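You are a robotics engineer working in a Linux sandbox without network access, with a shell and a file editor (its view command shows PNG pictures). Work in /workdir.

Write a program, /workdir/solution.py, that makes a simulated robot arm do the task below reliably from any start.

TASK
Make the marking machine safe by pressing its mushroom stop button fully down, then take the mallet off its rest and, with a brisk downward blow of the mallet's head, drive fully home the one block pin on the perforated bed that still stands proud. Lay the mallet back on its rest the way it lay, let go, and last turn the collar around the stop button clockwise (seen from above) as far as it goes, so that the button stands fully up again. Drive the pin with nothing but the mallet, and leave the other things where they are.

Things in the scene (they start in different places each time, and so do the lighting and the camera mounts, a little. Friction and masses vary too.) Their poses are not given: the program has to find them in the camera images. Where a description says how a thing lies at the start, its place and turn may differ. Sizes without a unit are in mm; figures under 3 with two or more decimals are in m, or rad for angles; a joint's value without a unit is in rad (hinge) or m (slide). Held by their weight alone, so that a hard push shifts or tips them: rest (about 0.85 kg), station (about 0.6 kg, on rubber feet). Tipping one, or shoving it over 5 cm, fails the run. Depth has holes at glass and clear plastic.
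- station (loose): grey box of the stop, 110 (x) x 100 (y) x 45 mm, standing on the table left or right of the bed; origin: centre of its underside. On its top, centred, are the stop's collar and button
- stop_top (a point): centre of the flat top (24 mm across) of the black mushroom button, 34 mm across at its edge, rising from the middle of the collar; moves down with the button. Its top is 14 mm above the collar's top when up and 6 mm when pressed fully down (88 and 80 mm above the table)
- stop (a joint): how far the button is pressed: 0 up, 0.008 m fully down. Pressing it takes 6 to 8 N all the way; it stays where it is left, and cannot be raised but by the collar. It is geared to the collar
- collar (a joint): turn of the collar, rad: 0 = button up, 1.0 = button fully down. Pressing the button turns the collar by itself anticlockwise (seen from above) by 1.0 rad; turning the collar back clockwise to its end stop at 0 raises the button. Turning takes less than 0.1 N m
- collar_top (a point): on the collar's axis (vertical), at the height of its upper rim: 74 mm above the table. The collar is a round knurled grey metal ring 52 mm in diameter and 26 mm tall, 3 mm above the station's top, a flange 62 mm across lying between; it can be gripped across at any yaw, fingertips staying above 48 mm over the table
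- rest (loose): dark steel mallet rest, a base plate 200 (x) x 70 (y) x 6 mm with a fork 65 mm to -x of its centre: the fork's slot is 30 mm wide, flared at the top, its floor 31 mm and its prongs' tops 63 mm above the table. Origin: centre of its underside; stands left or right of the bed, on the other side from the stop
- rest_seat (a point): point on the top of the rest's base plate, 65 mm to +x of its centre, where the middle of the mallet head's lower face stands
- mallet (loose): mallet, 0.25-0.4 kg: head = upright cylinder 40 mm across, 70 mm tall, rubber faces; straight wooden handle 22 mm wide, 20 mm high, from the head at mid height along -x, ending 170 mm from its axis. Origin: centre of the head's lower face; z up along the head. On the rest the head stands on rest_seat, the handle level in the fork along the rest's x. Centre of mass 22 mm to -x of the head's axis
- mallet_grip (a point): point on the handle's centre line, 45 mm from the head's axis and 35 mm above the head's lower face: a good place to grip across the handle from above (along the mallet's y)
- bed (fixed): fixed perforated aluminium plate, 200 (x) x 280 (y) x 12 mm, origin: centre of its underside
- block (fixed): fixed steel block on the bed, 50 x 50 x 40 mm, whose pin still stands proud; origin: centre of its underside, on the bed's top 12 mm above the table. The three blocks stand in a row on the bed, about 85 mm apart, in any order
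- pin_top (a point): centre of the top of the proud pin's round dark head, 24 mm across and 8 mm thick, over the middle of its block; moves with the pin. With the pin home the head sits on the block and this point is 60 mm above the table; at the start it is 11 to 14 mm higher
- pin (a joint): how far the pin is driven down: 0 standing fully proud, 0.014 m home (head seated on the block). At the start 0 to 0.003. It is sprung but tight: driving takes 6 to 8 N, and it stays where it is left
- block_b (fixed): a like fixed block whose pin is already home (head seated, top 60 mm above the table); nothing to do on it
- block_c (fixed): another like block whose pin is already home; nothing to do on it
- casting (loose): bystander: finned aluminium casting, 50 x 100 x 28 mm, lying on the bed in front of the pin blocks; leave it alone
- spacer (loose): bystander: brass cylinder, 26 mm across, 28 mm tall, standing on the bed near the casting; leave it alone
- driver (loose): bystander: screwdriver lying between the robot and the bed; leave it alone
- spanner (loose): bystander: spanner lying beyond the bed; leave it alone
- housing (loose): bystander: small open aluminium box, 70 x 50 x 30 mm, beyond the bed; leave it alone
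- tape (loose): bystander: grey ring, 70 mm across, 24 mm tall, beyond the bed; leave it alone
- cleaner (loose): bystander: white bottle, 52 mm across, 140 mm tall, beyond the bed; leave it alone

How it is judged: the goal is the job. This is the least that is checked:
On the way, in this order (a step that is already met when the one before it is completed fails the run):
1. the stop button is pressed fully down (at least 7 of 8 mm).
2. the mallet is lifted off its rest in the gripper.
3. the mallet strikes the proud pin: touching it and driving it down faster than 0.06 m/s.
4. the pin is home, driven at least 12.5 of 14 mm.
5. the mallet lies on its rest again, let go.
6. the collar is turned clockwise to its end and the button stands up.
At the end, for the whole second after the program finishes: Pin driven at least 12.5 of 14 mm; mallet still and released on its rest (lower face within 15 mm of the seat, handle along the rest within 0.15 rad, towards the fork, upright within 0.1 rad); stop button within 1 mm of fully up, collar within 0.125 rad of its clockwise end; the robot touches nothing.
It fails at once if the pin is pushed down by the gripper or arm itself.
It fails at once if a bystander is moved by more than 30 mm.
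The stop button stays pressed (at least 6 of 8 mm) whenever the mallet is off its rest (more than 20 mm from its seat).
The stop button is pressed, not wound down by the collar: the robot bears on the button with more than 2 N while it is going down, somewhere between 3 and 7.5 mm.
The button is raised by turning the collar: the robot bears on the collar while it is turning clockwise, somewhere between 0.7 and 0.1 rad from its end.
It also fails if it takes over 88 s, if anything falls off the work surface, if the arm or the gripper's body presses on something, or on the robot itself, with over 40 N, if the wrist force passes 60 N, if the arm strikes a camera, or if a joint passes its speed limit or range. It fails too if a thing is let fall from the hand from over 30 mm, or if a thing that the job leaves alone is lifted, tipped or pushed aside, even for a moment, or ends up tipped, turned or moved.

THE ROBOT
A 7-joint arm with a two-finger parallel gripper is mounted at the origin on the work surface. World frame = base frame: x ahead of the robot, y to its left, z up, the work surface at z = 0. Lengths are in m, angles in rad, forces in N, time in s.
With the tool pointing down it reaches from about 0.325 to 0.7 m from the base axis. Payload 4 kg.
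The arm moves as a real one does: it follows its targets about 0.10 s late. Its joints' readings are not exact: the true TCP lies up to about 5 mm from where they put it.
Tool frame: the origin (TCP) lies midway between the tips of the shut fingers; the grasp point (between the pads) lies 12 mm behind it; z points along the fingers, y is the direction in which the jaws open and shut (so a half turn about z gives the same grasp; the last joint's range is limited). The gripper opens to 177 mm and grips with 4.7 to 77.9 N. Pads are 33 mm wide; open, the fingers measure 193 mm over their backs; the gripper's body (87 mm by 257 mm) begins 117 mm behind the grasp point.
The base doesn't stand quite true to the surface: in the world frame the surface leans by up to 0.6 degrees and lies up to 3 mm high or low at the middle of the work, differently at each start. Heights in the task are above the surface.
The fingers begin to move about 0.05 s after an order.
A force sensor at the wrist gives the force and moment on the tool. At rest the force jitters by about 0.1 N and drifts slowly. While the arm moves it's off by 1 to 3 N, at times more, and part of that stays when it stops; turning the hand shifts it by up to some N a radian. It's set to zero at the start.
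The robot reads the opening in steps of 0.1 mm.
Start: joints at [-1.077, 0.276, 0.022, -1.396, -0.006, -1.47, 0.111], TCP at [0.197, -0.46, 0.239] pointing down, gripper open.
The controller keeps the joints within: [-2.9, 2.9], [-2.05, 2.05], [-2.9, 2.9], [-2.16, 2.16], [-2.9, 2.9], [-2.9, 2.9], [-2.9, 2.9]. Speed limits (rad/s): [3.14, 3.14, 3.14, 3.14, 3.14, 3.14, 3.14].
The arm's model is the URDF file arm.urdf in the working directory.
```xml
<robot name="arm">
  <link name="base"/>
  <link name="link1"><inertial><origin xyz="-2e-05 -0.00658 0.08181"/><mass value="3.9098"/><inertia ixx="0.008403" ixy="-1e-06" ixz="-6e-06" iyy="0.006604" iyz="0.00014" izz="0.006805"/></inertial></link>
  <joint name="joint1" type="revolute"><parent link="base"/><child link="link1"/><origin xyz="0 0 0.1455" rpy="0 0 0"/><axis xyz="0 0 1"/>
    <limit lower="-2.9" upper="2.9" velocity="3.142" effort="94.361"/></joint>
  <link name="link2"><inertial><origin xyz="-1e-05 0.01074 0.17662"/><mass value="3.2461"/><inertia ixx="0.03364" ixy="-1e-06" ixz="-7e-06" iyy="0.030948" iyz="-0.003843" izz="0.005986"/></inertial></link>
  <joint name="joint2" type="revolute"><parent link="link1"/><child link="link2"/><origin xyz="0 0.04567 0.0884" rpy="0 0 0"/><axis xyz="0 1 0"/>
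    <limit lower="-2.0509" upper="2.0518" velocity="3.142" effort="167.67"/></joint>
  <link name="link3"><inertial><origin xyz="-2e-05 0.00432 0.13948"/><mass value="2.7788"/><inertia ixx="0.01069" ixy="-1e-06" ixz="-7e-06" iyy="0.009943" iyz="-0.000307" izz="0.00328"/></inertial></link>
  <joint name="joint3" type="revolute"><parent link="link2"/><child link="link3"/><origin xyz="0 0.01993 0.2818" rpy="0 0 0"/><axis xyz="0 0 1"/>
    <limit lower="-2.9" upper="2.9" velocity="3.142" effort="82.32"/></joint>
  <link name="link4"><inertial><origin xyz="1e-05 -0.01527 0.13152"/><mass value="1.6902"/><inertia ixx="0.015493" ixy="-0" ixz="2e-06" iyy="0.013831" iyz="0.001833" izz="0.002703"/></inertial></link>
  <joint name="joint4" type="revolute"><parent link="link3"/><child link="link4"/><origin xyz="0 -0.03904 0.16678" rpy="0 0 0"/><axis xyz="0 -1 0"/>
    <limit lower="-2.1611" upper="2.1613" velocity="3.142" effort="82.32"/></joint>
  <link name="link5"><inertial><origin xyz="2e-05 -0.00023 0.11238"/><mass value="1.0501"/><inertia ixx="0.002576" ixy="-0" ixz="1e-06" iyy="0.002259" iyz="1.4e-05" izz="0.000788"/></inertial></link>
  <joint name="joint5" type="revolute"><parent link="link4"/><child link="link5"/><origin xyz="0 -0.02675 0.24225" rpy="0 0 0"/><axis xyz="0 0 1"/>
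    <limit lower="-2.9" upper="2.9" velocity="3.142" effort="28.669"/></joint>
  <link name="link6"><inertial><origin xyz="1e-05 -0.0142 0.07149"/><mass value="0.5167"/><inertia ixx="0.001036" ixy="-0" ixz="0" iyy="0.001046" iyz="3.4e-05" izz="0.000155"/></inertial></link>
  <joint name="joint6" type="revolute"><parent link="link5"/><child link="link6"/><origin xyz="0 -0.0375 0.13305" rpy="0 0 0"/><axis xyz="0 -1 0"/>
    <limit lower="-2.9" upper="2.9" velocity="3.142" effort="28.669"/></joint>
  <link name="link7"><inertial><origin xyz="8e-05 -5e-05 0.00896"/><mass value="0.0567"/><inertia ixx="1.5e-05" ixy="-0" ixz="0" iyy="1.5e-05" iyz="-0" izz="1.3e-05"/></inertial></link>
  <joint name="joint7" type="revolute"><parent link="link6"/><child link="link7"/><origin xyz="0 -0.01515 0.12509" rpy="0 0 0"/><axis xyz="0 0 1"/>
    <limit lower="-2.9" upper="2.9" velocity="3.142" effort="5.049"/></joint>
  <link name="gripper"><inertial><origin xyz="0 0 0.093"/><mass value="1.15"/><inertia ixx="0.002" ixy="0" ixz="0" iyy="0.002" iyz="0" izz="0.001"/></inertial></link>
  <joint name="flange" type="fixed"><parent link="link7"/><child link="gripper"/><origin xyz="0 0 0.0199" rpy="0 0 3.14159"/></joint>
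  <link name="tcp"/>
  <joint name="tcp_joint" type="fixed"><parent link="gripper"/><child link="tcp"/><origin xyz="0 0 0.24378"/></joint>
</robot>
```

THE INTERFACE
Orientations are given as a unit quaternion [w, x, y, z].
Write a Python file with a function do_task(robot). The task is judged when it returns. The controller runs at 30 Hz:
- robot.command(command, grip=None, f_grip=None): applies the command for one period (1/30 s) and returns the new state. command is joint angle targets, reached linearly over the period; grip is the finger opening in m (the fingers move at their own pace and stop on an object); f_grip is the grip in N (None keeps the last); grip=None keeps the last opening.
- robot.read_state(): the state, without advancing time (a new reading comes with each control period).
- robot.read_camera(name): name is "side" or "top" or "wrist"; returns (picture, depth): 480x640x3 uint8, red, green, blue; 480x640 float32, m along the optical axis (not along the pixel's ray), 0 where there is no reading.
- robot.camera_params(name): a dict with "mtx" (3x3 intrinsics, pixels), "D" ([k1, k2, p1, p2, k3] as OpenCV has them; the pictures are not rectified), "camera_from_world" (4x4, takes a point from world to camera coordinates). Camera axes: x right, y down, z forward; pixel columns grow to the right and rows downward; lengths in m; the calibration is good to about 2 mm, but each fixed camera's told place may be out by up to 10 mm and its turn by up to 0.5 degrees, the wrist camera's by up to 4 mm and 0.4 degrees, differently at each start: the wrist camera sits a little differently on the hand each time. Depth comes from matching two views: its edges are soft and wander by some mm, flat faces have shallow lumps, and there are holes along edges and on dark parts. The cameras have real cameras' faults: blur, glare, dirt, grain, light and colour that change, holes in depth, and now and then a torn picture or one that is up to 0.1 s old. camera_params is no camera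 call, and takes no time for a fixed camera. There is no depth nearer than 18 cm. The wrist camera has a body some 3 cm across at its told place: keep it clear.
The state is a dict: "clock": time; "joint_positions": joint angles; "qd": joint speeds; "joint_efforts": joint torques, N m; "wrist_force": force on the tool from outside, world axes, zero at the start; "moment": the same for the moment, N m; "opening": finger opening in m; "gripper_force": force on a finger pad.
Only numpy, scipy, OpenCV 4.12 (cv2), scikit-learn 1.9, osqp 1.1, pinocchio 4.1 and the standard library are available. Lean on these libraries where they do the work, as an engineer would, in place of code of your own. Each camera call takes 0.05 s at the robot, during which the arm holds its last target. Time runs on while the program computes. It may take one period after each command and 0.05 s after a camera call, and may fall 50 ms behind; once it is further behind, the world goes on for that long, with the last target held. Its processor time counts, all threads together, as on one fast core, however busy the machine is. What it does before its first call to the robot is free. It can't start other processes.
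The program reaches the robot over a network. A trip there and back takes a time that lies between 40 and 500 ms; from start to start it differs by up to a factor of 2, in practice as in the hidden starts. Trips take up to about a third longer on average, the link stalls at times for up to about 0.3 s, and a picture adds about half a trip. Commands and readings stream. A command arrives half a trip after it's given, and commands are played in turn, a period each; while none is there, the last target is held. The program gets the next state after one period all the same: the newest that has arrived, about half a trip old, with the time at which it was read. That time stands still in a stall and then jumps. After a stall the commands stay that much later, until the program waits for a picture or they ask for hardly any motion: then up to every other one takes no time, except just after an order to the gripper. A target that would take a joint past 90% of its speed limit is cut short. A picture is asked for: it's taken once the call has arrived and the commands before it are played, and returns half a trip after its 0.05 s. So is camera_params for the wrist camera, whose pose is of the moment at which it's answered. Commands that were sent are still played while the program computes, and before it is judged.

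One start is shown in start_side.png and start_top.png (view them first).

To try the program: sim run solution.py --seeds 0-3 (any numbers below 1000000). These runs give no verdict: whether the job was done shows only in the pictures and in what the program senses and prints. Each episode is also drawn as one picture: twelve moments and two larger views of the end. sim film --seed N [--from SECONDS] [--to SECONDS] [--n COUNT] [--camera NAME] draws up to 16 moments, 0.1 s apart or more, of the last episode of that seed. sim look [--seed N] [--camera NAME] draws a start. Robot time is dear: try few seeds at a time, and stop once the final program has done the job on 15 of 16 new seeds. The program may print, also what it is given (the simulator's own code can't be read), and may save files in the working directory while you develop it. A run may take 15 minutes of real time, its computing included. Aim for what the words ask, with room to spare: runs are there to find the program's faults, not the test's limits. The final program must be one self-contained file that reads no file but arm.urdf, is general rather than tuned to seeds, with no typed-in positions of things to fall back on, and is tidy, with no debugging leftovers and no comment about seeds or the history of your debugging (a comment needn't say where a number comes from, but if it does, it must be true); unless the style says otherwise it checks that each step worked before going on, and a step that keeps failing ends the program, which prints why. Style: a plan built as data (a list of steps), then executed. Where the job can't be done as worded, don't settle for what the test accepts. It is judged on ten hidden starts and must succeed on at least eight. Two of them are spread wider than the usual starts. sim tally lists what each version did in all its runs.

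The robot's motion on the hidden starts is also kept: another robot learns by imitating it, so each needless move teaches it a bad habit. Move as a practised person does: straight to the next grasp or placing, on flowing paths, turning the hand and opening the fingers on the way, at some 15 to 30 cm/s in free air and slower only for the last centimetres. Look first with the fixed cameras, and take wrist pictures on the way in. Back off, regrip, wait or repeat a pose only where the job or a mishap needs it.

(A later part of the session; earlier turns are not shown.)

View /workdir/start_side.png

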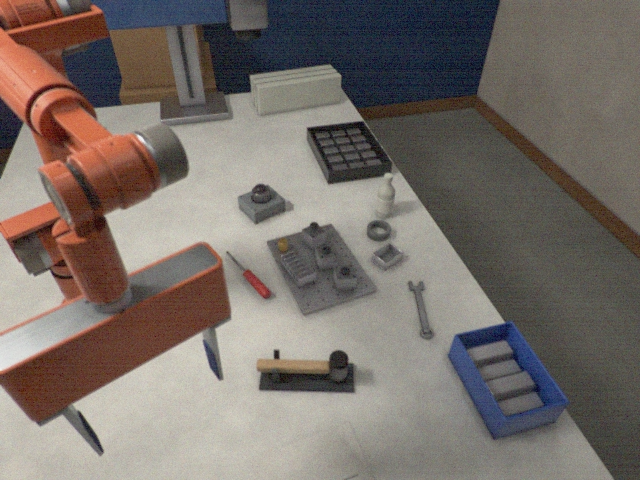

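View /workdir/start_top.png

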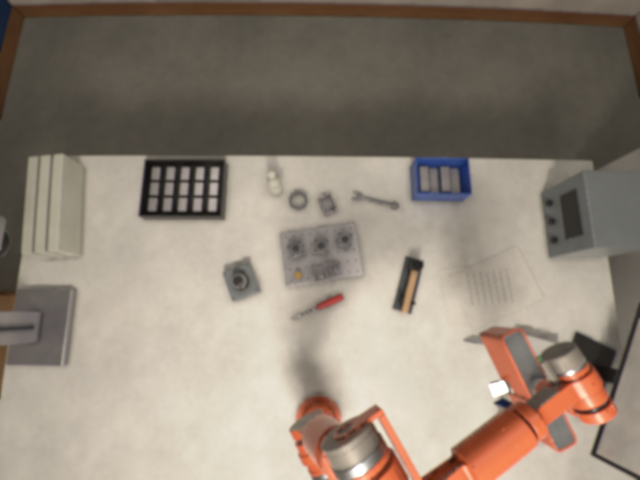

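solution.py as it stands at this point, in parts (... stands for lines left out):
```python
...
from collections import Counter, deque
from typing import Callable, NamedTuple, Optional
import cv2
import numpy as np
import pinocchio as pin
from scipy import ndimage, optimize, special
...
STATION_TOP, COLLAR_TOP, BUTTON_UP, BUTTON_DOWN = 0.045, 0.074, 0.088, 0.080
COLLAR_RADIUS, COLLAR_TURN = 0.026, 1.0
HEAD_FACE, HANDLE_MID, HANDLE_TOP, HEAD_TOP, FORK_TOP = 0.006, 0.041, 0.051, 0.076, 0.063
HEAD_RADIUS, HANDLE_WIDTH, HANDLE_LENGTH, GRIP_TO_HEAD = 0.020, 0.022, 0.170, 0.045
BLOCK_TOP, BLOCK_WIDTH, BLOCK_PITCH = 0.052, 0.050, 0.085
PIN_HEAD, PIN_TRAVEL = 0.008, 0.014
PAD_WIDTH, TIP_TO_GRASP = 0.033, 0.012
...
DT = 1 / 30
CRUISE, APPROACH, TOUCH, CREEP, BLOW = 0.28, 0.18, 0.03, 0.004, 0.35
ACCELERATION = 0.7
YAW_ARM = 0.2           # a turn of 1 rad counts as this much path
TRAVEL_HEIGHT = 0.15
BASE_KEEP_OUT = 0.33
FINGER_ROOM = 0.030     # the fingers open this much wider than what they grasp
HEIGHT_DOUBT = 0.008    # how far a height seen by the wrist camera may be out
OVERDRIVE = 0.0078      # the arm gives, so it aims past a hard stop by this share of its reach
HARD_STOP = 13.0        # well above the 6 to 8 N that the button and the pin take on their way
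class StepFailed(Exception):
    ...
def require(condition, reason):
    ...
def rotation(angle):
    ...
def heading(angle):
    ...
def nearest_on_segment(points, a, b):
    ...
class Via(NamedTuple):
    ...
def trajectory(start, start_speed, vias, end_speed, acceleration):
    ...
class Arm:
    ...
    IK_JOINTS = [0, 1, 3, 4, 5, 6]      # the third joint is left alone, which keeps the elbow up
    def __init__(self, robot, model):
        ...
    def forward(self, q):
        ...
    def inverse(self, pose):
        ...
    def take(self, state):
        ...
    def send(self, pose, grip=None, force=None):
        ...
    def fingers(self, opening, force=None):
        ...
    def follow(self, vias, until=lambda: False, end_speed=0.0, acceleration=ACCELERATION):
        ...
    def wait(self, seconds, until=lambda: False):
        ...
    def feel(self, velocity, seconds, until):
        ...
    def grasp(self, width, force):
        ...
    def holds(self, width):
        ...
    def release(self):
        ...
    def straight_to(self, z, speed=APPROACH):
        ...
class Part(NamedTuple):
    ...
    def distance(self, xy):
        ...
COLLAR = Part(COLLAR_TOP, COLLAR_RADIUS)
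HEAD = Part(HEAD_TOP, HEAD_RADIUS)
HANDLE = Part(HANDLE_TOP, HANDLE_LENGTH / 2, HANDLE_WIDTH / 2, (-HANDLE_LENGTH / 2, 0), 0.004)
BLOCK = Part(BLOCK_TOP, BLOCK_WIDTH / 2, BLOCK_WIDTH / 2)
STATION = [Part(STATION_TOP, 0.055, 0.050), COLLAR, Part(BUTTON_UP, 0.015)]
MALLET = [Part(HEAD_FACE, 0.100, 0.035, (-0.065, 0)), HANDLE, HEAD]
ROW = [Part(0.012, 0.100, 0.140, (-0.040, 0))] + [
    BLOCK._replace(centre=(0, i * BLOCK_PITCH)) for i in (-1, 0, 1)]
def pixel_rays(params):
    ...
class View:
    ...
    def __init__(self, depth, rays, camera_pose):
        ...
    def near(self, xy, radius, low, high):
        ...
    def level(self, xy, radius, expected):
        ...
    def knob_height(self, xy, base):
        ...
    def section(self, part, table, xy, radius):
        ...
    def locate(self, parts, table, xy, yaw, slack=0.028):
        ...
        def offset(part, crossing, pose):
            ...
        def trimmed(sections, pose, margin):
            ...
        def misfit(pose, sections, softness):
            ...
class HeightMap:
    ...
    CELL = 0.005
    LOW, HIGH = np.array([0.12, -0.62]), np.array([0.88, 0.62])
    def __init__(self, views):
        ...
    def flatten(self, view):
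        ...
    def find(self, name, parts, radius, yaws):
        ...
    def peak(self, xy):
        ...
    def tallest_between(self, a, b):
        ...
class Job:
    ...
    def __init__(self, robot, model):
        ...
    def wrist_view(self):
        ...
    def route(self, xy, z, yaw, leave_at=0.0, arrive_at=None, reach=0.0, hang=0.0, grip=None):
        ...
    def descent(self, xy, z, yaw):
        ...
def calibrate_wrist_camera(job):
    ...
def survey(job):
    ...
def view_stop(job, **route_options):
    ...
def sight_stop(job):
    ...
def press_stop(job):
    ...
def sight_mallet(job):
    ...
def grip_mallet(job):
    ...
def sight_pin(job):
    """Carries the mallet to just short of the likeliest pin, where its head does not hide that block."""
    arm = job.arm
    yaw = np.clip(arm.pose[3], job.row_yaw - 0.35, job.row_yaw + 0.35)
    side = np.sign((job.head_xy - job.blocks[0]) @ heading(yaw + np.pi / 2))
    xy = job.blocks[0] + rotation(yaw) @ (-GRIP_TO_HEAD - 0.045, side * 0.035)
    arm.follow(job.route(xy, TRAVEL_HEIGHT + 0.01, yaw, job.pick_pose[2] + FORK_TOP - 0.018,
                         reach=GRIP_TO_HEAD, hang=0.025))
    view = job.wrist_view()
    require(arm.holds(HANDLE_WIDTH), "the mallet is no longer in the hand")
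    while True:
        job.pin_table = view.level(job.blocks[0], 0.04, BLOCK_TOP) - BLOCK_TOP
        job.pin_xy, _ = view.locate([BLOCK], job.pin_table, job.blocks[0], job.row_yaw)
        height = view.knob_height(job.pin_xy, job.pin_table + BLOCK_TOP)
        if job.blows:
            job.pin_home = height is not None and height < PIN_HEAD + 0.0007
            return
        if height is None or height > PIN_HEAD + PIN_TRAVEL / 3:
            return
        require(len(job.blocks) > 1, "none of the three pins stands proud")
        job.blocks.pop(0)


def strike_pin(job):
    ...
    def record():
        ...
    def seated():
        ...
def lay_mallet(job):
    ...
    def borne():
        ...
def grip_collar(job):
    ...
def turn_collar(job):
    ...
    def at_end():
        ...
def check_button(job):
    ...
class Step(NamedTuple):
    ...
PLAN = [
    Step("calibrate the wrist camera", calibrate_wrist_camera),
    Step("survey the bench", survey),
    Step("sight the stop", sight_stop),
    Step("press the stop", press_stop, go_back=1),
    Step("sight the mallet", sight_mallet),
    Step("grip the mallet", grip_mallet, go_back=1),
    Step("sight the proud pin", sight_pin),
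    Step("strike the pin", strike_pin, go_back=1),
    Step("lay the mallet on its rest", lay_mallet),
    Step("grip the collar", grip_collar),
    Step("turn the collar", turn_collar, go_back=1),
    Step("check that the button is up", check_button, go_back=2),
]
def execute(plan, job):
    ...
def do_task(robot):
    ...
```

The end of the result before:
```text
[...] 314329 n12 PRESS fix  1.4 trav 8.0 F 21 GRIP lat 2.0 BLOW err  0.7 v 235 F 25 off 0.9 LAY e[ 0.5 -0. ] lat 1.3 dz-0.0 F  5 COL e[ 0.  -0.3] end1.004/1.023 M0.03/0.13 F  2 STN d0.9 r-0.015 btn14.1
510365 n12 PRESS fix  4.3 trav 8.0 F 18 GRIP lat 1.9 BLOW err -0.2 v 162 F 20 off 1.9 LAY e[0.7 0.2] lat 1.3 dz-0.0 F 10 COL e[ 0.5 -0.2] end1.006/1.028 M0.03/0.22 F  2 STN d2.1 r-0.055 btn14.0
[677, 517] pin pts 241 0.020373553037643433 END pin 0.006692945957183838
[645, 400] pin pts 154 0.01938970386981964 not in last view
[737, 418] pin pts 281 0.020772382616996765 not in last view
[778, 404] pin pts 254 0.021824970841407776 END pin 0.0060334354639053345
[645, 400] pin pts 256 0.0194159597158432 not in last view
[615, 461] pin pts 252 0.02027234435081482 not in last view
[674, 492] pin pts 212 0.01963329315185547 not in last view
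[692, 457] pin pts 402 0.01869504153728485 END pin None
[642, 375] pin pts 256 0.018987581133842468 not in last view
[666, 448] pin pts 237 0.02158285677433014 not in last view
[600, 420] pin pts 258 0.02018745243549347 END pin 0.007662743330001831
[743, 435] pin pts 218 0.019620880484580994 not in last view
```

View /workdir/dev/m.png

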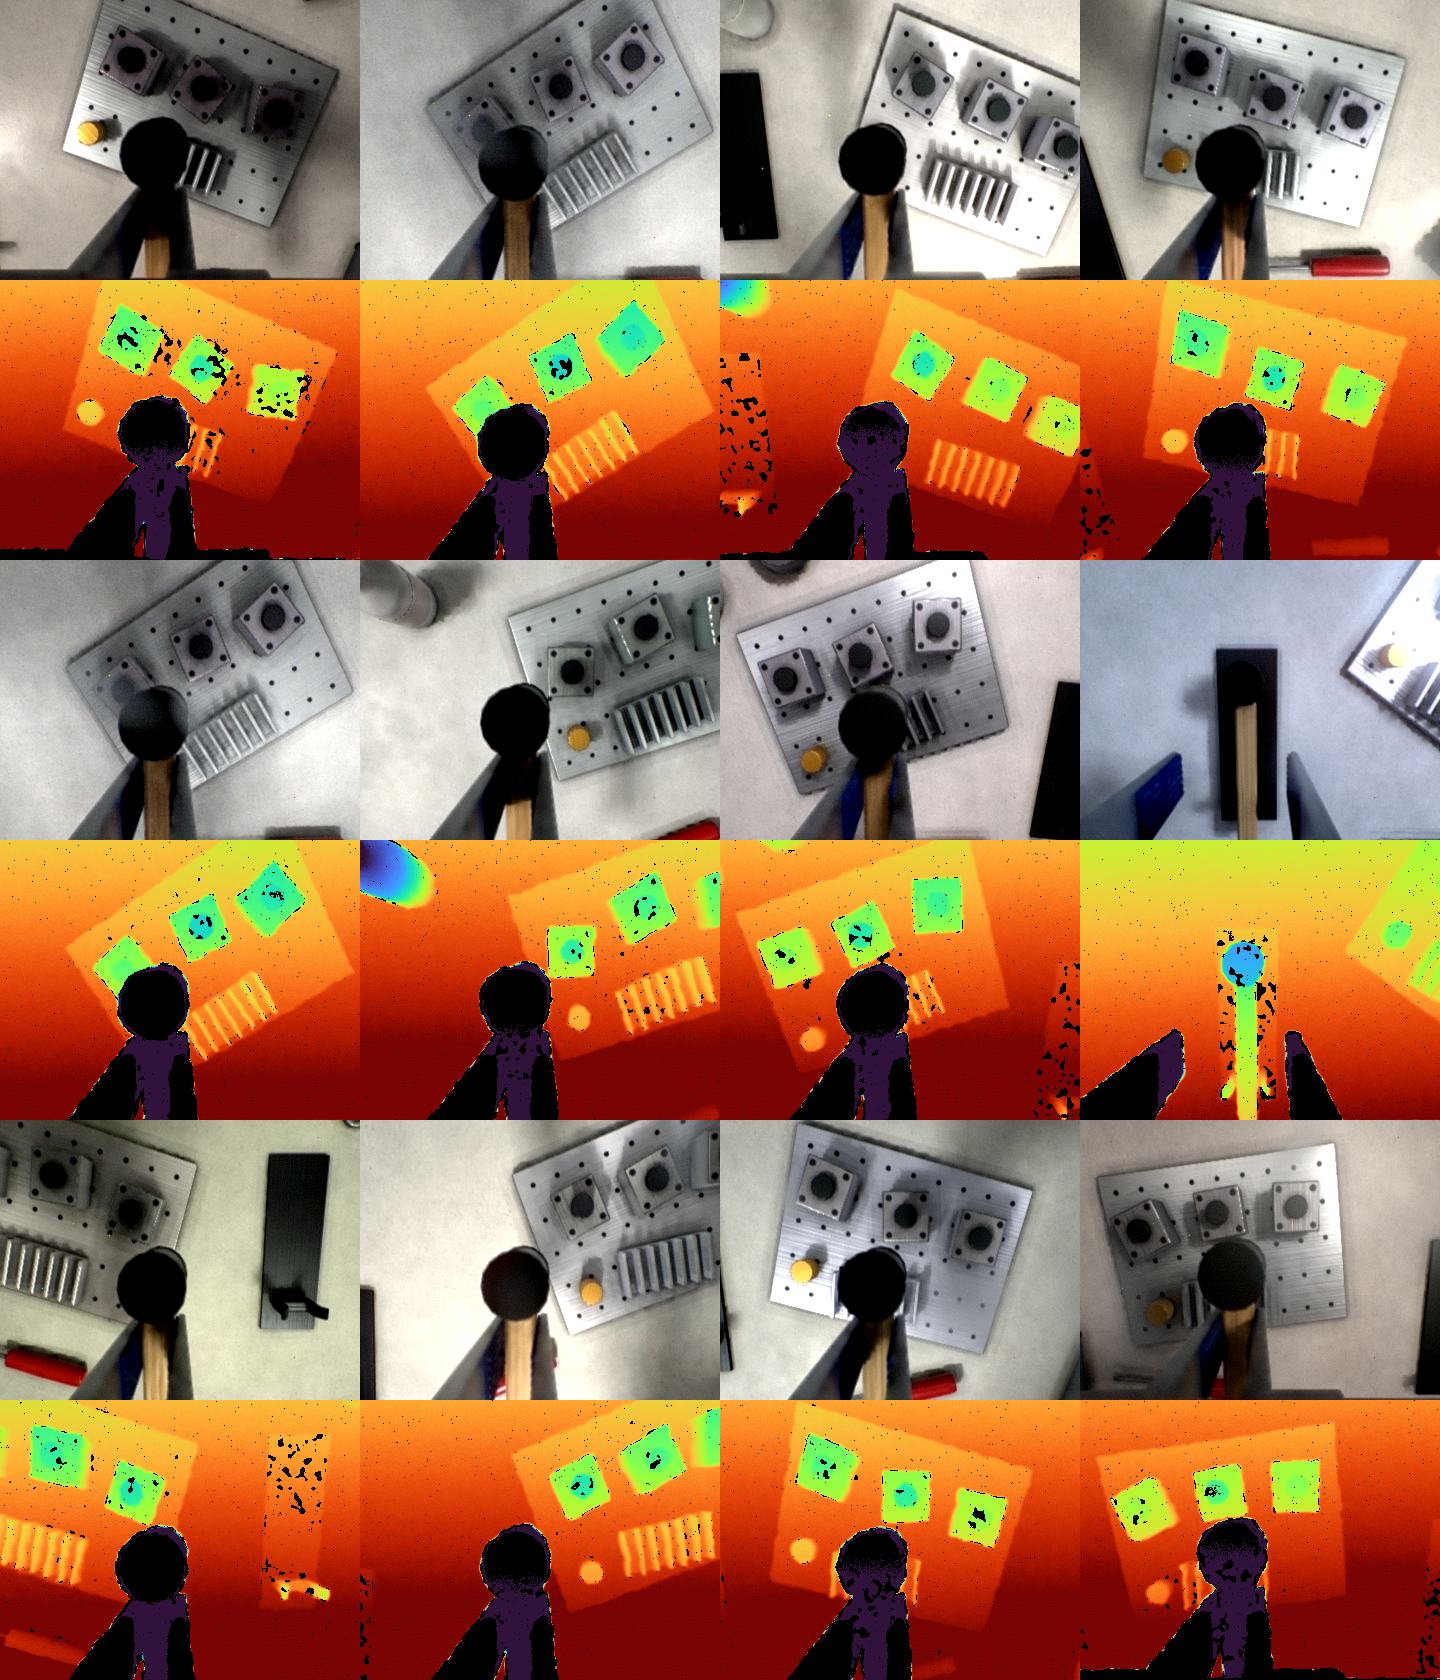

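```bash
cd /workdir; sed -i 's/(-GRIP_TO_HEAD - 0.045, side \* 0.035)/(-GRIP_TO_HEAD - 0.052, side * 0.035)/' solution.py; sed -n '1,35p;110,215p;345,640p' solution.py; awk 'length>104' solution.py
```

```text
"""Press the stop, drive the proud pin with the mallet, lay the mallet back, release the stop.

The fixed cameras give the rough layout. Each thing is then measured with the wrist camera on
the way in, and each contact is confirmed with the wrist's force sensor. The job is the list PLAN
at the end of the file. Units: m, rad, N, s. A pose is [x, y, z, yaw] with the tool pointing down.
"""
from collections import Counter, deque
from typing import Callable, NamedTuple, Optional

import cv2
import numpy as np
import pinocchio as pin
from scipy import ndimage, optimize, special

# Sizes of the things; heights are above the table.
STATION_TOP, COLLAR_TOP, BUTTON_UP, BUTTON_DOWN = 0.045, 0.074, 0.088, 0.080
COLLAR_RADIUS, COLLAR_TURN = 0.026, 1.0
HEAD_FACE, HANDLE_MID, HANDLE_TOP, HEAD_TOP, FORK_TOP = 0.006, 0.041, 0.051, 0.076, 0.063
HEAD_RADIUS, HANDLE_WIDTH, HANDLE_LENGTH, GRIP_TO_HEAD = 0.020, 0.022, 0.170, 0.045
BLOCK_TOP, BLOCK_WIDTH, BLOCK_PITCH = 0.052, 0.050, 0.085
PIN_HEAD, PIN_TRAVEL = 0.008, 0.014
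PAD_WIDTH, TIP_TO_GRASP = 0.033, 0.012

# Motion.
DT = 1 / 30
CRUISE, APPROACH, TOUCH, CREEP, BLOW = 0.28, 0.18, 0.03, 0.004, 0.35
ACCELERATION = 0.7
YAW_ARM = 0.2           # a turn of 1 rad counts as this much path
TRAVEL_HEIGHT = 0.15
BASE_KEEP_OUT = 0.33
FINGER_ROOM = 0.030     # the fingers open this much wider than what they grasp
HEIGHT_DOUBT = 0.008    # how far a height seen by the wrist camera may be out
OVERDRIVE = 0.0078      # the arm gives, so it aims past a hard stop by this share of its reach
HARD_STOP = 13.0        # well above the 6 to 8 N that the button and the pin take on their way

    for i in reversed(range(len(ds))):
        speed[i] = min(speed[i], np.sqrt(speed[i + 1] ** 2 + 2 * acceleration * ds[i]))

    times = np.r_[0, np.cumsum(2 * ds / (speed[1:] + speed[:-1]))]
    ticks = np.linspace(0, times[-1], int(np.ceil(times[-1] / DT)) + 1)[1:]
    poses = np.array([np.interp(ticks, times, column) for column in points.T]).T / scale
    orders = {min(np.searchsorted(ticks, times[mark]), len(ticks) - 1): via.grip
              for mark, via in zip(marks, kept) if via.grip is not None}
    return [(pose, orders.get(i)) for i, pose in enumerate(poses)]


class Arm:
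    """Tool-down Cartesian control. `pose` is the last target; `tcp` is where the arm last was."""
    IK_JOINTS = [0, 1, 3, 4, 5, 6]      # the third joint is left alone, which keeps the elbow up

    def __init__(self, robot, model):
        self.robot, self.model, self.data = robot, model, model.createData()
        self.frame = model.getFrameId("tcp")
        self.clocks = deque(maxlen=3)
        self.take(robot.read_state())
        self.q = np.array(self.state["joint_positions"])
        self.pose = np.r_[self.tcp, self.tcp_yaw]
        self.speed = 0.0

    def forward(self, q):
        pin.framesForwardKinematics(self.model, self.data, np.asarray(q, float))
        return self.data.oMf[self.frame].homogeneous

    def inverse(self, pose):
        c, s = heading(pose[3])
        wanted = np.array([[c, s, 0], [s, -c, 0], [0, 0, -1]])
        q = self.q.copy()
        for _ in range(20):
            hand = self.forward(q)
            error = np.r_[pose[:3] - hand[:3, 3], pin.log3(wanted @ hand[:3, :3].T)]
            if np.abs(error).max() < 1e-5:
                break
            jac = pin.computeFrameJacobian(self.model, self.data, q, self.frame,
                                           pin.LOCAL_WORLD_ALIGNED)[:, self.IK_JOINTS]
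            q[self.IK_JOINTS] += np.linalg.solve(jac.T @ jac + 1e-6 * np.eye(6), jac.T @ error)
        within = np.all(np.abs(q) < self.model.upperPositionLimit - 0.02)
        require(within and np.abs(error).max() < 1e-3, f"{pose.round(3)} is out of reach")
        return q

    def take(self, state):
        self.state = state
        self.clocks.append(state["clock"])
        self.stalled = self.clocks[0] == self.clocks[-1]
        self.hand = self.forward(state["joint_positions"])
        self.tcp = self.hand[:3, 3]
        self.tcp_yaw = np.arctan2(self.hand[1, 0], self.hand[0, 0])
        self.lift, self.twist = state["wrist_force"][2], state["moment"][2]
        self.opening = state["opening"]

    def send(self, pose, grip=None, force=None):
        self.q, self.pose = self.inverse(pose), pose
        self.take(self.robot.command(self.q, grip, force))

    def fingers(self, opening, force=None):
        self.send(self.pose, opening, force)

    def follow(self, vias, until=lambda: False, end_speed=0.0, acceleration=ACCELERATION):
        """Runs along the vias. True if `until` cut the path short."""
        path = trajectory(self.pose, self.speed, vias, end_speed, acceleration)
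        self.speed = 0.0
        for pose, grip in path:
            self.send(pose, grip)
            if until():
                return True
        self.speed = end_speed
        return False

    def wait(self, seconds, until=lambda: False):
        """Holds the target. True if `until` ended the wait."""
        for _ in range(round(seconds / DT)):
            if until():
                return True
            self.speed = 0.0
            self.send(self.pose)
        return until()

    def feel(self, velocity, seconds, until):
        """Creeps on until `until` holds, but never while the readings are stalled."""
        for _ in range(round(seconds / DT)):
            if until():
                return True
            self.speed = 0.0
            self.send(self.pose if self.stalled else self.pose + np.array(velocity) * DT)
        return until()

    def grasp(self, width, force):
        """Shuts the fingers. True if they hold something that wide; if not, they open again."""
        self.fingers(0.0, force)
        if self.wait(1.5, lambda: self.holds(width)):
            self.pose = np.r_[self.pose[:2], self.tcp[2], self.pose[3]]     # bear down on it no more
            return True
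        self.fingers(width + FINGER_ROOM)
        self.wait(0.3)
        return False

    def holds(self, width):
        return abs(self.opening - width) < 0.004 and self.state["gripper_force"] > 3.0

    def release(self):
        """Opens the fingers and starts to rise."""
        width = self.opening
        points = view.points[np.all((xy > self.LOW) & (xy < self.HIGH), 1) & (z > -0.04) & (z < 0.2)]
        require(len(points) > 5000, "a fixed camera gives almost no depth")
        sample = points[::20]
        basis = np.c_[sample[:, :2], np.ones(len(sample))]
        plane = np.array([0, 0, np.median(sample[:, 2])])
        for tolerance in (0.015, 0.008, 0.005, 0.005):
            flat = np.abs(basis @ plane - sample[:, 2]) < tolerance
            plane = np.linalg.lstsq(basis[flat], sample[flat, 2], rcond=None)[0]
        points[:, 2] -= points[:, :2] @ plane[:2] + plane[2]
        view.points = points

    def find(self, name, parts, radius, yaws):
        """The xy and yaw at which the parts' heights best match what no earlier find has claimed."""
        ticks = np.arange(-round(radius / self.CELL), round(radius / self.CELL) + 1) * self.CELL
        window = np.dstack(np.meshgrid(ticks, ticks, indexing="ij"))
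        grid, matches = self.unclaimed, []
        for yaw in yaws:
            offsets = [(part.top, part.distance(window @ rotation(yaw))) for part in parts]
            heights = np.max([top * np.clip(0.5 - d / 0.01, 0, 1) for top, d in offsets], 0)
            mask = np.any([d < 0.025 for top, d in offsets if top > 0.02], 0).astype(np.float32)
            heights = (heights * mask).astype(np.float32)
            cost = cv2.filter2D(grid ** 2, -1, mask) - 2 * cv2.filter2D(grid, -1, heights)
            best = np.unravel_index(cost.argmin(), cost.shape)
            matches.append((1 + cost[best] / (heights ** 2).sum(), yaw, best))
        mismatch, yaw, best = min(matches)
        require(mismatch < 0.55, f"the {name} is not to be seen")
        for part in parts:
            self.unclaimed[part.distance((self.xy - self.xy[best]) @ rotation(yaw)) < 0.015] = 0
        return self.xy[best], yaw

    def peak(self, xy):
        """Height of the top of the block at `xy`, averaged over the views."""
        heights = [view.near(xy, 0.04, 0.04, 0.09)[:, 2] for view in self.views]
        return np.mean([np.percentile(z, 93) for z in heights if len(z) > 30] or [0.0])

    def tallest_between(self, a, b):
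        close = np.linalg.norm(self.xy - nearest_on_segment(self.xy, a, b), axis=-1) < 0.07
        return float(np.sort(self.grid[close])[-10:].min()) if close.any() else 0.0


# --------------------------------------------------------------------------------- the steps

class Job:
    """The robot and what has been learnt about the scene so far."""

    def __init__(self, robot, model):
        self.robot, self.arm = robot, Arm(robot, model)
        self.rays = self.hand_eye = self.map = None
        self.table_fix = 0.0        # felt height minus the height that the wrist camera sees
        self.stop_xy = self.stop_table = self.stop_yaw = self.button_height = None
        self.head_xy = self.mallet_table = self.mallet_yaw = self.pick_pose = None
        self.blocks = self.row_yaw = self.pin_xy = self.pin_table = None
        self.blows = 0
        self.pin_home = self.end_felt = False
        self.collar_angle = COLLAR_TURN

    def wrist_view(self):
        """Lets the lagging arm arrive first, as a picture can be 0.1 s old."""
        self.arm.wait(1.5, lambda: np.linalg.norm(self.arm.tcp - self.arm.pose[:3]) < 0.007)
        depth = self.robot.read_camera("wrist")[1]
        self.arm.take(self.robot.read_state())
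        return View(depth, self.rays, self.arm.hand @ self.hand_eye)

    def route(self, xy, z, yaw, leave_at=0.0, arrive_at=None, reach=0.0, hang=0.0, grip=None):
        """Vias of an arch to a pose: upright until the height `leave_at` and from `arrive_at` on.

        What the hand carries sticks out by `reach` ahead of the fingertips and `hang` below them.
        """
        here, here_z, here_yaw = self.arm.pose[:2], self.arm.pose[2], self.arm.pose[3]
        tallest = self.map.tallest_between(here + reach * heading(here_yaw), xy + reach * heading(yaw))
        height = max(TRAVEL_HEIGHT, tallest + hang + 0.035)
        vias = []
        if here_z < height - 0.02:
            vias.append(self.arm.straight_to(max(leave_at, here_z + 0.005), CRUISE))
            vias.append(Via(here, height, here_yaw, blend=0.12))
        closest = nearest_on_segment(np.zeros(2), here, xy)
        if np.linalg.norm(closest) < min(BASE_KEEP_OUT, np.linalg.norm(here), np.linalg.norm(xy)) - 0.005:
            part = np.linalg.norm(closest - here) / np.linalg.norm(xy - here)
            vias.append(Via(closest * 1.1 * BASE_KEEP_OUT / np.linalg.norm(closest), max(height, z),
                            here_yaw + part * (yaw - here_yaw), blend=0.25))
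        if arrive_at is not None or z < height - 0.02:
            vias.append(Via(xy, height, yaw, blend=0.12))
        vias.append(Via(xy, z if arrive_at is None else arrive_at, yaw))
        return [vias[0]._replace(grip=grip)] + vias[1:]

    def descent(self, xy, z, yaw):
        """Vias from a sighting pose to a point below it, curving in so as to arrive upright."""
        above = self.arm.pose[2] - 0.35 * (self.arm.pose[2] - z)
        return [Via(xy, above, yaw, APPROACH, blend=0.04), Via(xy, z, yaw, APPROACH)]


def calibrate_wrist_camera(job):
    """The open fingers are in the camera's view, and show how far aside it really sits."""
    params = job.robot.camera_params("wrist")
    job.arm.take(job.robot.read_state())
    job.rays = pixel_rays(params)
    hand_eye = np.linalg.inv(params["camera_from_world"] @ job.arm.hand)
    view = View(job.robot.read_camera("wrist")[1], job.rays, hand_eye)
    pads = [view.near((0, side * job.arm.opening / 2), 0.025, -0.030, -0.008) for side in (-1, 1)]
    require(min(map(len, pads)) > 60, "the fingers do not show in depth")
    error = np.array([np.mean([np.percentile(pad[:, 0], 98) for pad in pads]) - PAD_WIDTH / 2,
                      np.mean([np.median(pad[:, 1]) for pad in pads])])
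    require(np.abs(error).max() < 0.008, "the fingers are not seen where they should be")
    hand_eye[:2, 3] -= error
    job.hand_eye = hand_eye


def survey(job):
    views = []
    for name in ("top", "side"):
        params = job.robot.camera_params(name)
        views.append(View(job.robot.read_camera(name)[1], pixel_rays(params),
                          np.linalg.inv(params["camera_from_world"])))
    job.map = HeightMap(views)
    outward = np.arange(-1.44, 1.45, 0.12)
    job.stop_xy, _ = job.map.find("stop station", STATION, 0.11, np.arange(6) * np.pi / 12)
    row_xy, job.row_yaw = job.map.find("row of blocks", ROW, 0.15, outward)
    job.head_xy, job.mallet_yaw = job.map.find("mallet", MALLET, 0.20, outward)
    job.blocks = sorted((row_xy + rotation(job.row_yaw) @ block.centre for block in ROW[1:]),
                        key=job.map.peak, reverse=True)
    job.stop_yaw = job.mallet_yaw   # any yaw serves at the stop, and this one saves a turn later


def view_stop(job, **route_options):
    """Goes to where the fingers do not hide the collar, and measures it."""
    job.arm.follow(job.route(job.stop_xy - 0.028 * heading(job.stop_yaw), TRAVEL_HEIGHT + 0.01,
                             job.stop_yaw, **route_options))
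    view = job.wrist_view()
    job.stop_table = view.level(job.stop_xy, 0.06, STATION_TOP) - STATION_TOP
    job.stop_xy, _ = view.locate([COLLAR], job.stop_table, job.stop_xy, 0.0)
    job.button_height = view.knob_height(job.stop_xy, job.stop_table + COLLAR_TOP)


def sight_stop(job):
    job.arm.fingers(0.0, 40.0)
    view_stop(job)


def press_stop(job):
    """Aims only one stroke below the lowest height known to be clear, so no delay can hurt."""
    arm, unloaded = job.arm, job.arm.lift
    bottom = job.stop_table + BUTTON_DOWN
    clear, touched = job.stop_table + BUTTON_UP + HEIGHT_DOUBT, False
    stroke = BUTTON_UP - BUTTON_DOWN + 0.8 * OVERDRIVE * np.linalg.norm(job.stop_xy)
    arm.follow(job.descent(job.stop_xy, clear, job.stop_yaw), end_speed=TOUCH)
    for _ in range(round(7.0 / DT)):
        force = arm.lift - unloaded
        if force > HARD_STOP or arm.tcp[2] < bottom - 1.5 * HEIGHT_DOUBT:
            break
        touched = touched or (force > 3.5 and arm.tcp[2] < clear)
        if not touched:
            clear = min(clear, arm.tcp[2])
        elif arm.pose[2] < clear - stroke + 0.0005 and not arm.stalled:
            stroke += CREEP * DT
        arm.send(arm.pose - [0, 0, np.clip(arm.pose[2] - (clear - stroke), 0, TOUCH * DT), 0])
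    job.table_fix, travel = arm.tcp[2] - bottom, clear - arm.tcp[2]
    arm.follow([arm.straight_to(arm.tcp[2] + 0.012)], end_speed=APPROACH)
    require(force > HARD_STOP, "the button's lower stop was not felt")
    require(abs(job.table_fix) < 1.3 * HEIGHT_DOUBT, "the fingers stopped at the wrong height")
    if job.button_height is not None:
        require(job.button_height - travel < BUTTON_DOWN - COLLAR_TOP + 0.0015, "the button stopped short")


def sight_mallet(job):
    xy = job.head_xy - (GRIP_TO_HEAD + 0.015) * heading(job.mallet_yaw)
    job.arm.follow(job.route(xy, TRAVEL_HEIGHT - 0.01, job.mallet_yaw, grip=HANDLE_WIDTH + FINGER_ROOM))
    view = job.wrist_view()
    middle = job.head_xy + rotation(job.mallet_yaw) @ HANDLE.centre
    job.mallet_table = view.level(middle, 0.05, HANDLE_TOP) - HANDLE_TOP
    job.head_xy, job.mallet_yaw = view.locate([HEAD, HANDLE], job.mallet_table, job.head_xy,
                                              job.mallet_yaw)


def grip_mallet(job):
    arm, unloaded = job.arm, job.arm.lift
    xy = job.head_xy - GRIP_TO_HEAD * heading(job.mallet_yaw)
    z = job.mallet_table + job.table_fix + HANDLE_MID - TIP_TO_GRASP - 0.002
    blocked = arm.follow(job.descent(xy, z, job.mallet_yaw), lambda: arm.lift - unloaded > HARD_STOP)
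    require(not blocked, "the fingers met something on the way down to the handle")
    require(arm.grasp(HANDLE_WIDTH, 70.0), "the fingers did not shut on the handle")
    job.pick_pose = arm.pose


def sight_pin(job):
    """Carries the mallet to just short of the likeliest pin, where its head does not hide that block."""
    arm = job.arm
    yaw = np.clip(arm.pose[3], job.row_yaw - 0.35, job.row_yaw + 0.35)
    side = np.sign((job.head_xy - job.blocks[0]) @ heading(yaw + np.pi / 2))
    xy = job.blocks[0] + rotation(yaw) @ (-GRIP_TO_HEAD - 0.052, side * 0.035)
    arm.follow(job.route(xy, TRAVEL_HEIGHT + 0.01, yaw, job.pick_pose[2] + FORK_TOP - 0.018,
                         reach=GRIP_TO_HEAD, hang=0.025))
    view = job.wrist_view()
    require(arm.holds(HANDLE_WIDTH), "the mallet is no longer in the hand")
    while True:
        job.pin_table = view.level(job.blocks[0], 0.04, BLOCK_TOP) - BLOCK_TOP
        job.pin_xy, _ = view.locate([BLOCK], job.pin_table, job.blocks[0], job.row_yaw)
        height = view.knob_height(job.pin_xy, job.pin_table + BLOCK_TOP)
        if job.blows:
            job.pin_home = height is not None and height < PIN_HEAD + 0.0007
            return
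        if height is None or height > PIN_HEAD + PIN_TRAVEL / 3:
            return
        require(len(job.blocks) > 1, "none of the three pins stands proud")
        job.blocks.pop(0)


def strike_pin(job):
    """One blow and its rebound are played blind, so the link's delay cannot add to the force."""
    if job.pin_home:
        return
    arm, unloaded, yaw = job.arm, job.arm.lift, job.arm.pose[3]
    xy = job.pin_xy - GRIP_TO_HEAD * heading(yaw)
    seat = job.pick_pose[2] + (job.pin_table + BLOCK_TOP + PIN_HEAD) - (job.mallet_table + HEAD_FACE)
    aim = seat - OVERDRIVE * np.linalg.norm(xy) - 0.0015 * job.blows
    felt = []

    def record():
        felt.append((arm.tcp[2], arm.lift - unloaded))

    def seated():
        """The head stood still at the seat's height, against more force than the pin takes."""
        record()
        hard = sorted({z for z, force in felt if force > HARD_STOP and z < seat + 0.004})
        return np.any(np.diff(hard) < 0.0003)

    job.blows += 1
    arm.follow([Via(xy, arm.pose[2] + 0.01, yaw, APPROACH, blend=0.03), Via(xy, seat + 0.05, yaw)],
               end_speed=0.2)
    arm.follow([arm.straight_to(aim, BLOW)], record, acceleration=4.0)
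    arm.wait(0.13, record)
    arm.follow([arm.straight_to(seat + 0.025)], record, end_speed=APPROACH)
    require(arm.wait(0.8, seated), "the pin was not felt to seat")


def lay_mallet(job):
    """Goes back to the very pose of the pick, and lets go once the rest bears the mallet."""
    arm, carrying = job.arm, job.arm.lift
    xy, z, yaw = job.pick_pose[:2], job.pick_pose[2], job.pick_pose[3]
    hanging = []

    def borne():
        if arm.tcp[2] > z + 0.010:
            hanging.append(arm.lift)
        unloaded = np.median(hanging[-12:]) if hanging else carrying
        return arm.tcp[2] < z + 0.05 and arm.lift - unloaded > (3.0 if arm.tcp[2] < z + 0.006 else 9.0)

    vias = job.route(xy, z, yaw, arrive_at=z + FORK_TOP - 0.008, reach=GRIP_TO_HEAD, hang=0.025)
    vias += [Via(xy, z + 0.006, yaw, 0.12), Via(xy, z - 0.001, yaw, TOUCH)]
    down = arm.follow(vias, borne) or arm.wait(0.3, borne) or arm.feel([0, 0, -CREEP, 0], 1.5, borne)
    if not down or arm.tcp[2] > z + 0.008:
        arm.follow([arm.straight_to(z + FORK_TOP)])
        raise StepFailed("the mallet did not settle on its rest")
    arm.release()


def grip_collar(job):
    arm = job.arm
    bearing = np.arctan2(job.stop_xy[1], job.stop_xy[0])
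    yaw = max(job.stop_yaw, bearing - 1.2)      # leaves the last joint room for the turn
    table = job.stop_table + job.table_fix
    z = table + COLLAR_TOP - 0.018
    vias = job.route(job.stop_xy, z, yaw, job.pick_pose[2] + 0.055, table + BUTTON_UP + 0.005,
                     grip=2 * COLLAR_RADIUS + FINGER_ROOM)
    unloaded = arm.lift
    blocked = arm.follow(vias + [Via(job.stop_xy, z, yaw, 0.10)],
                         lambda: arm.tcp[2] < table + BUTTON_UP and arm.lift - unloaded > HARD_STOP)
    if blocked or not arm.grasp(2 * COLLAR_RADIUS, 8.0):
        view_stop(job, leave_at=table + BUTTON_UP + 0.005)
        raise StepFailed("the fingers did not shut on the collar")


def turn_collar(job):
    """Turns clockwise, which is towards lesser yaw, until the end stop is felt."""
    arm = job.arm
    running = [arm.twist]

    def at_end():
        return arm.twist > np.median(running) + 0.05

    turn = Via(arm.pose[:2], arm.pose[2], arm.tcp_yaw - job.collar_angle - 0.02, 1.2 * YAW_ARM)
    arm.follow([turn], lambda: running.append(arm.twist), acceleration=0.5)
    job.end_felt = arm.wait(0.45, at_end) or arm.feel([0, 0, 0, -0.1], 1.5, at_end)
    job.collar_angle = 0.0
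    arm.release()


def check_button(job):
    """Draws the hand up and clear; from there the wrist camera sees the button."""
    job.arm.follow([job.arm.straight_to(TRAVEL_HEIGHT, CRUISE)])
    view = job.wrist_view()
    table = view.level(job.stop_xy, 0.06, job.stop_table + STATION_TOP) - STATION_TOP
    height = view.knob_height(job.stop_xy, table + COLLAR_TOP)
    if height is None:
        require(job.end_felt, "the collar's end stop was not felt, and the button gives no depth")
        return
    sunk = BUTTON_UP - COLLAR_TOP - height
        if np.linalg.norm(closest) < min(BASE_KEEP_OUT, np.linalg.norm(here), np.linalg.norm(xy)) - 0.005:
        require(job.button_height - travel < BUTTON_DOWN - COLLAR_TOP + 0.0015, "the button stopped short")
    """Carries the mallet to just short of the likeliest pin, where its head does not hide that block."""
```

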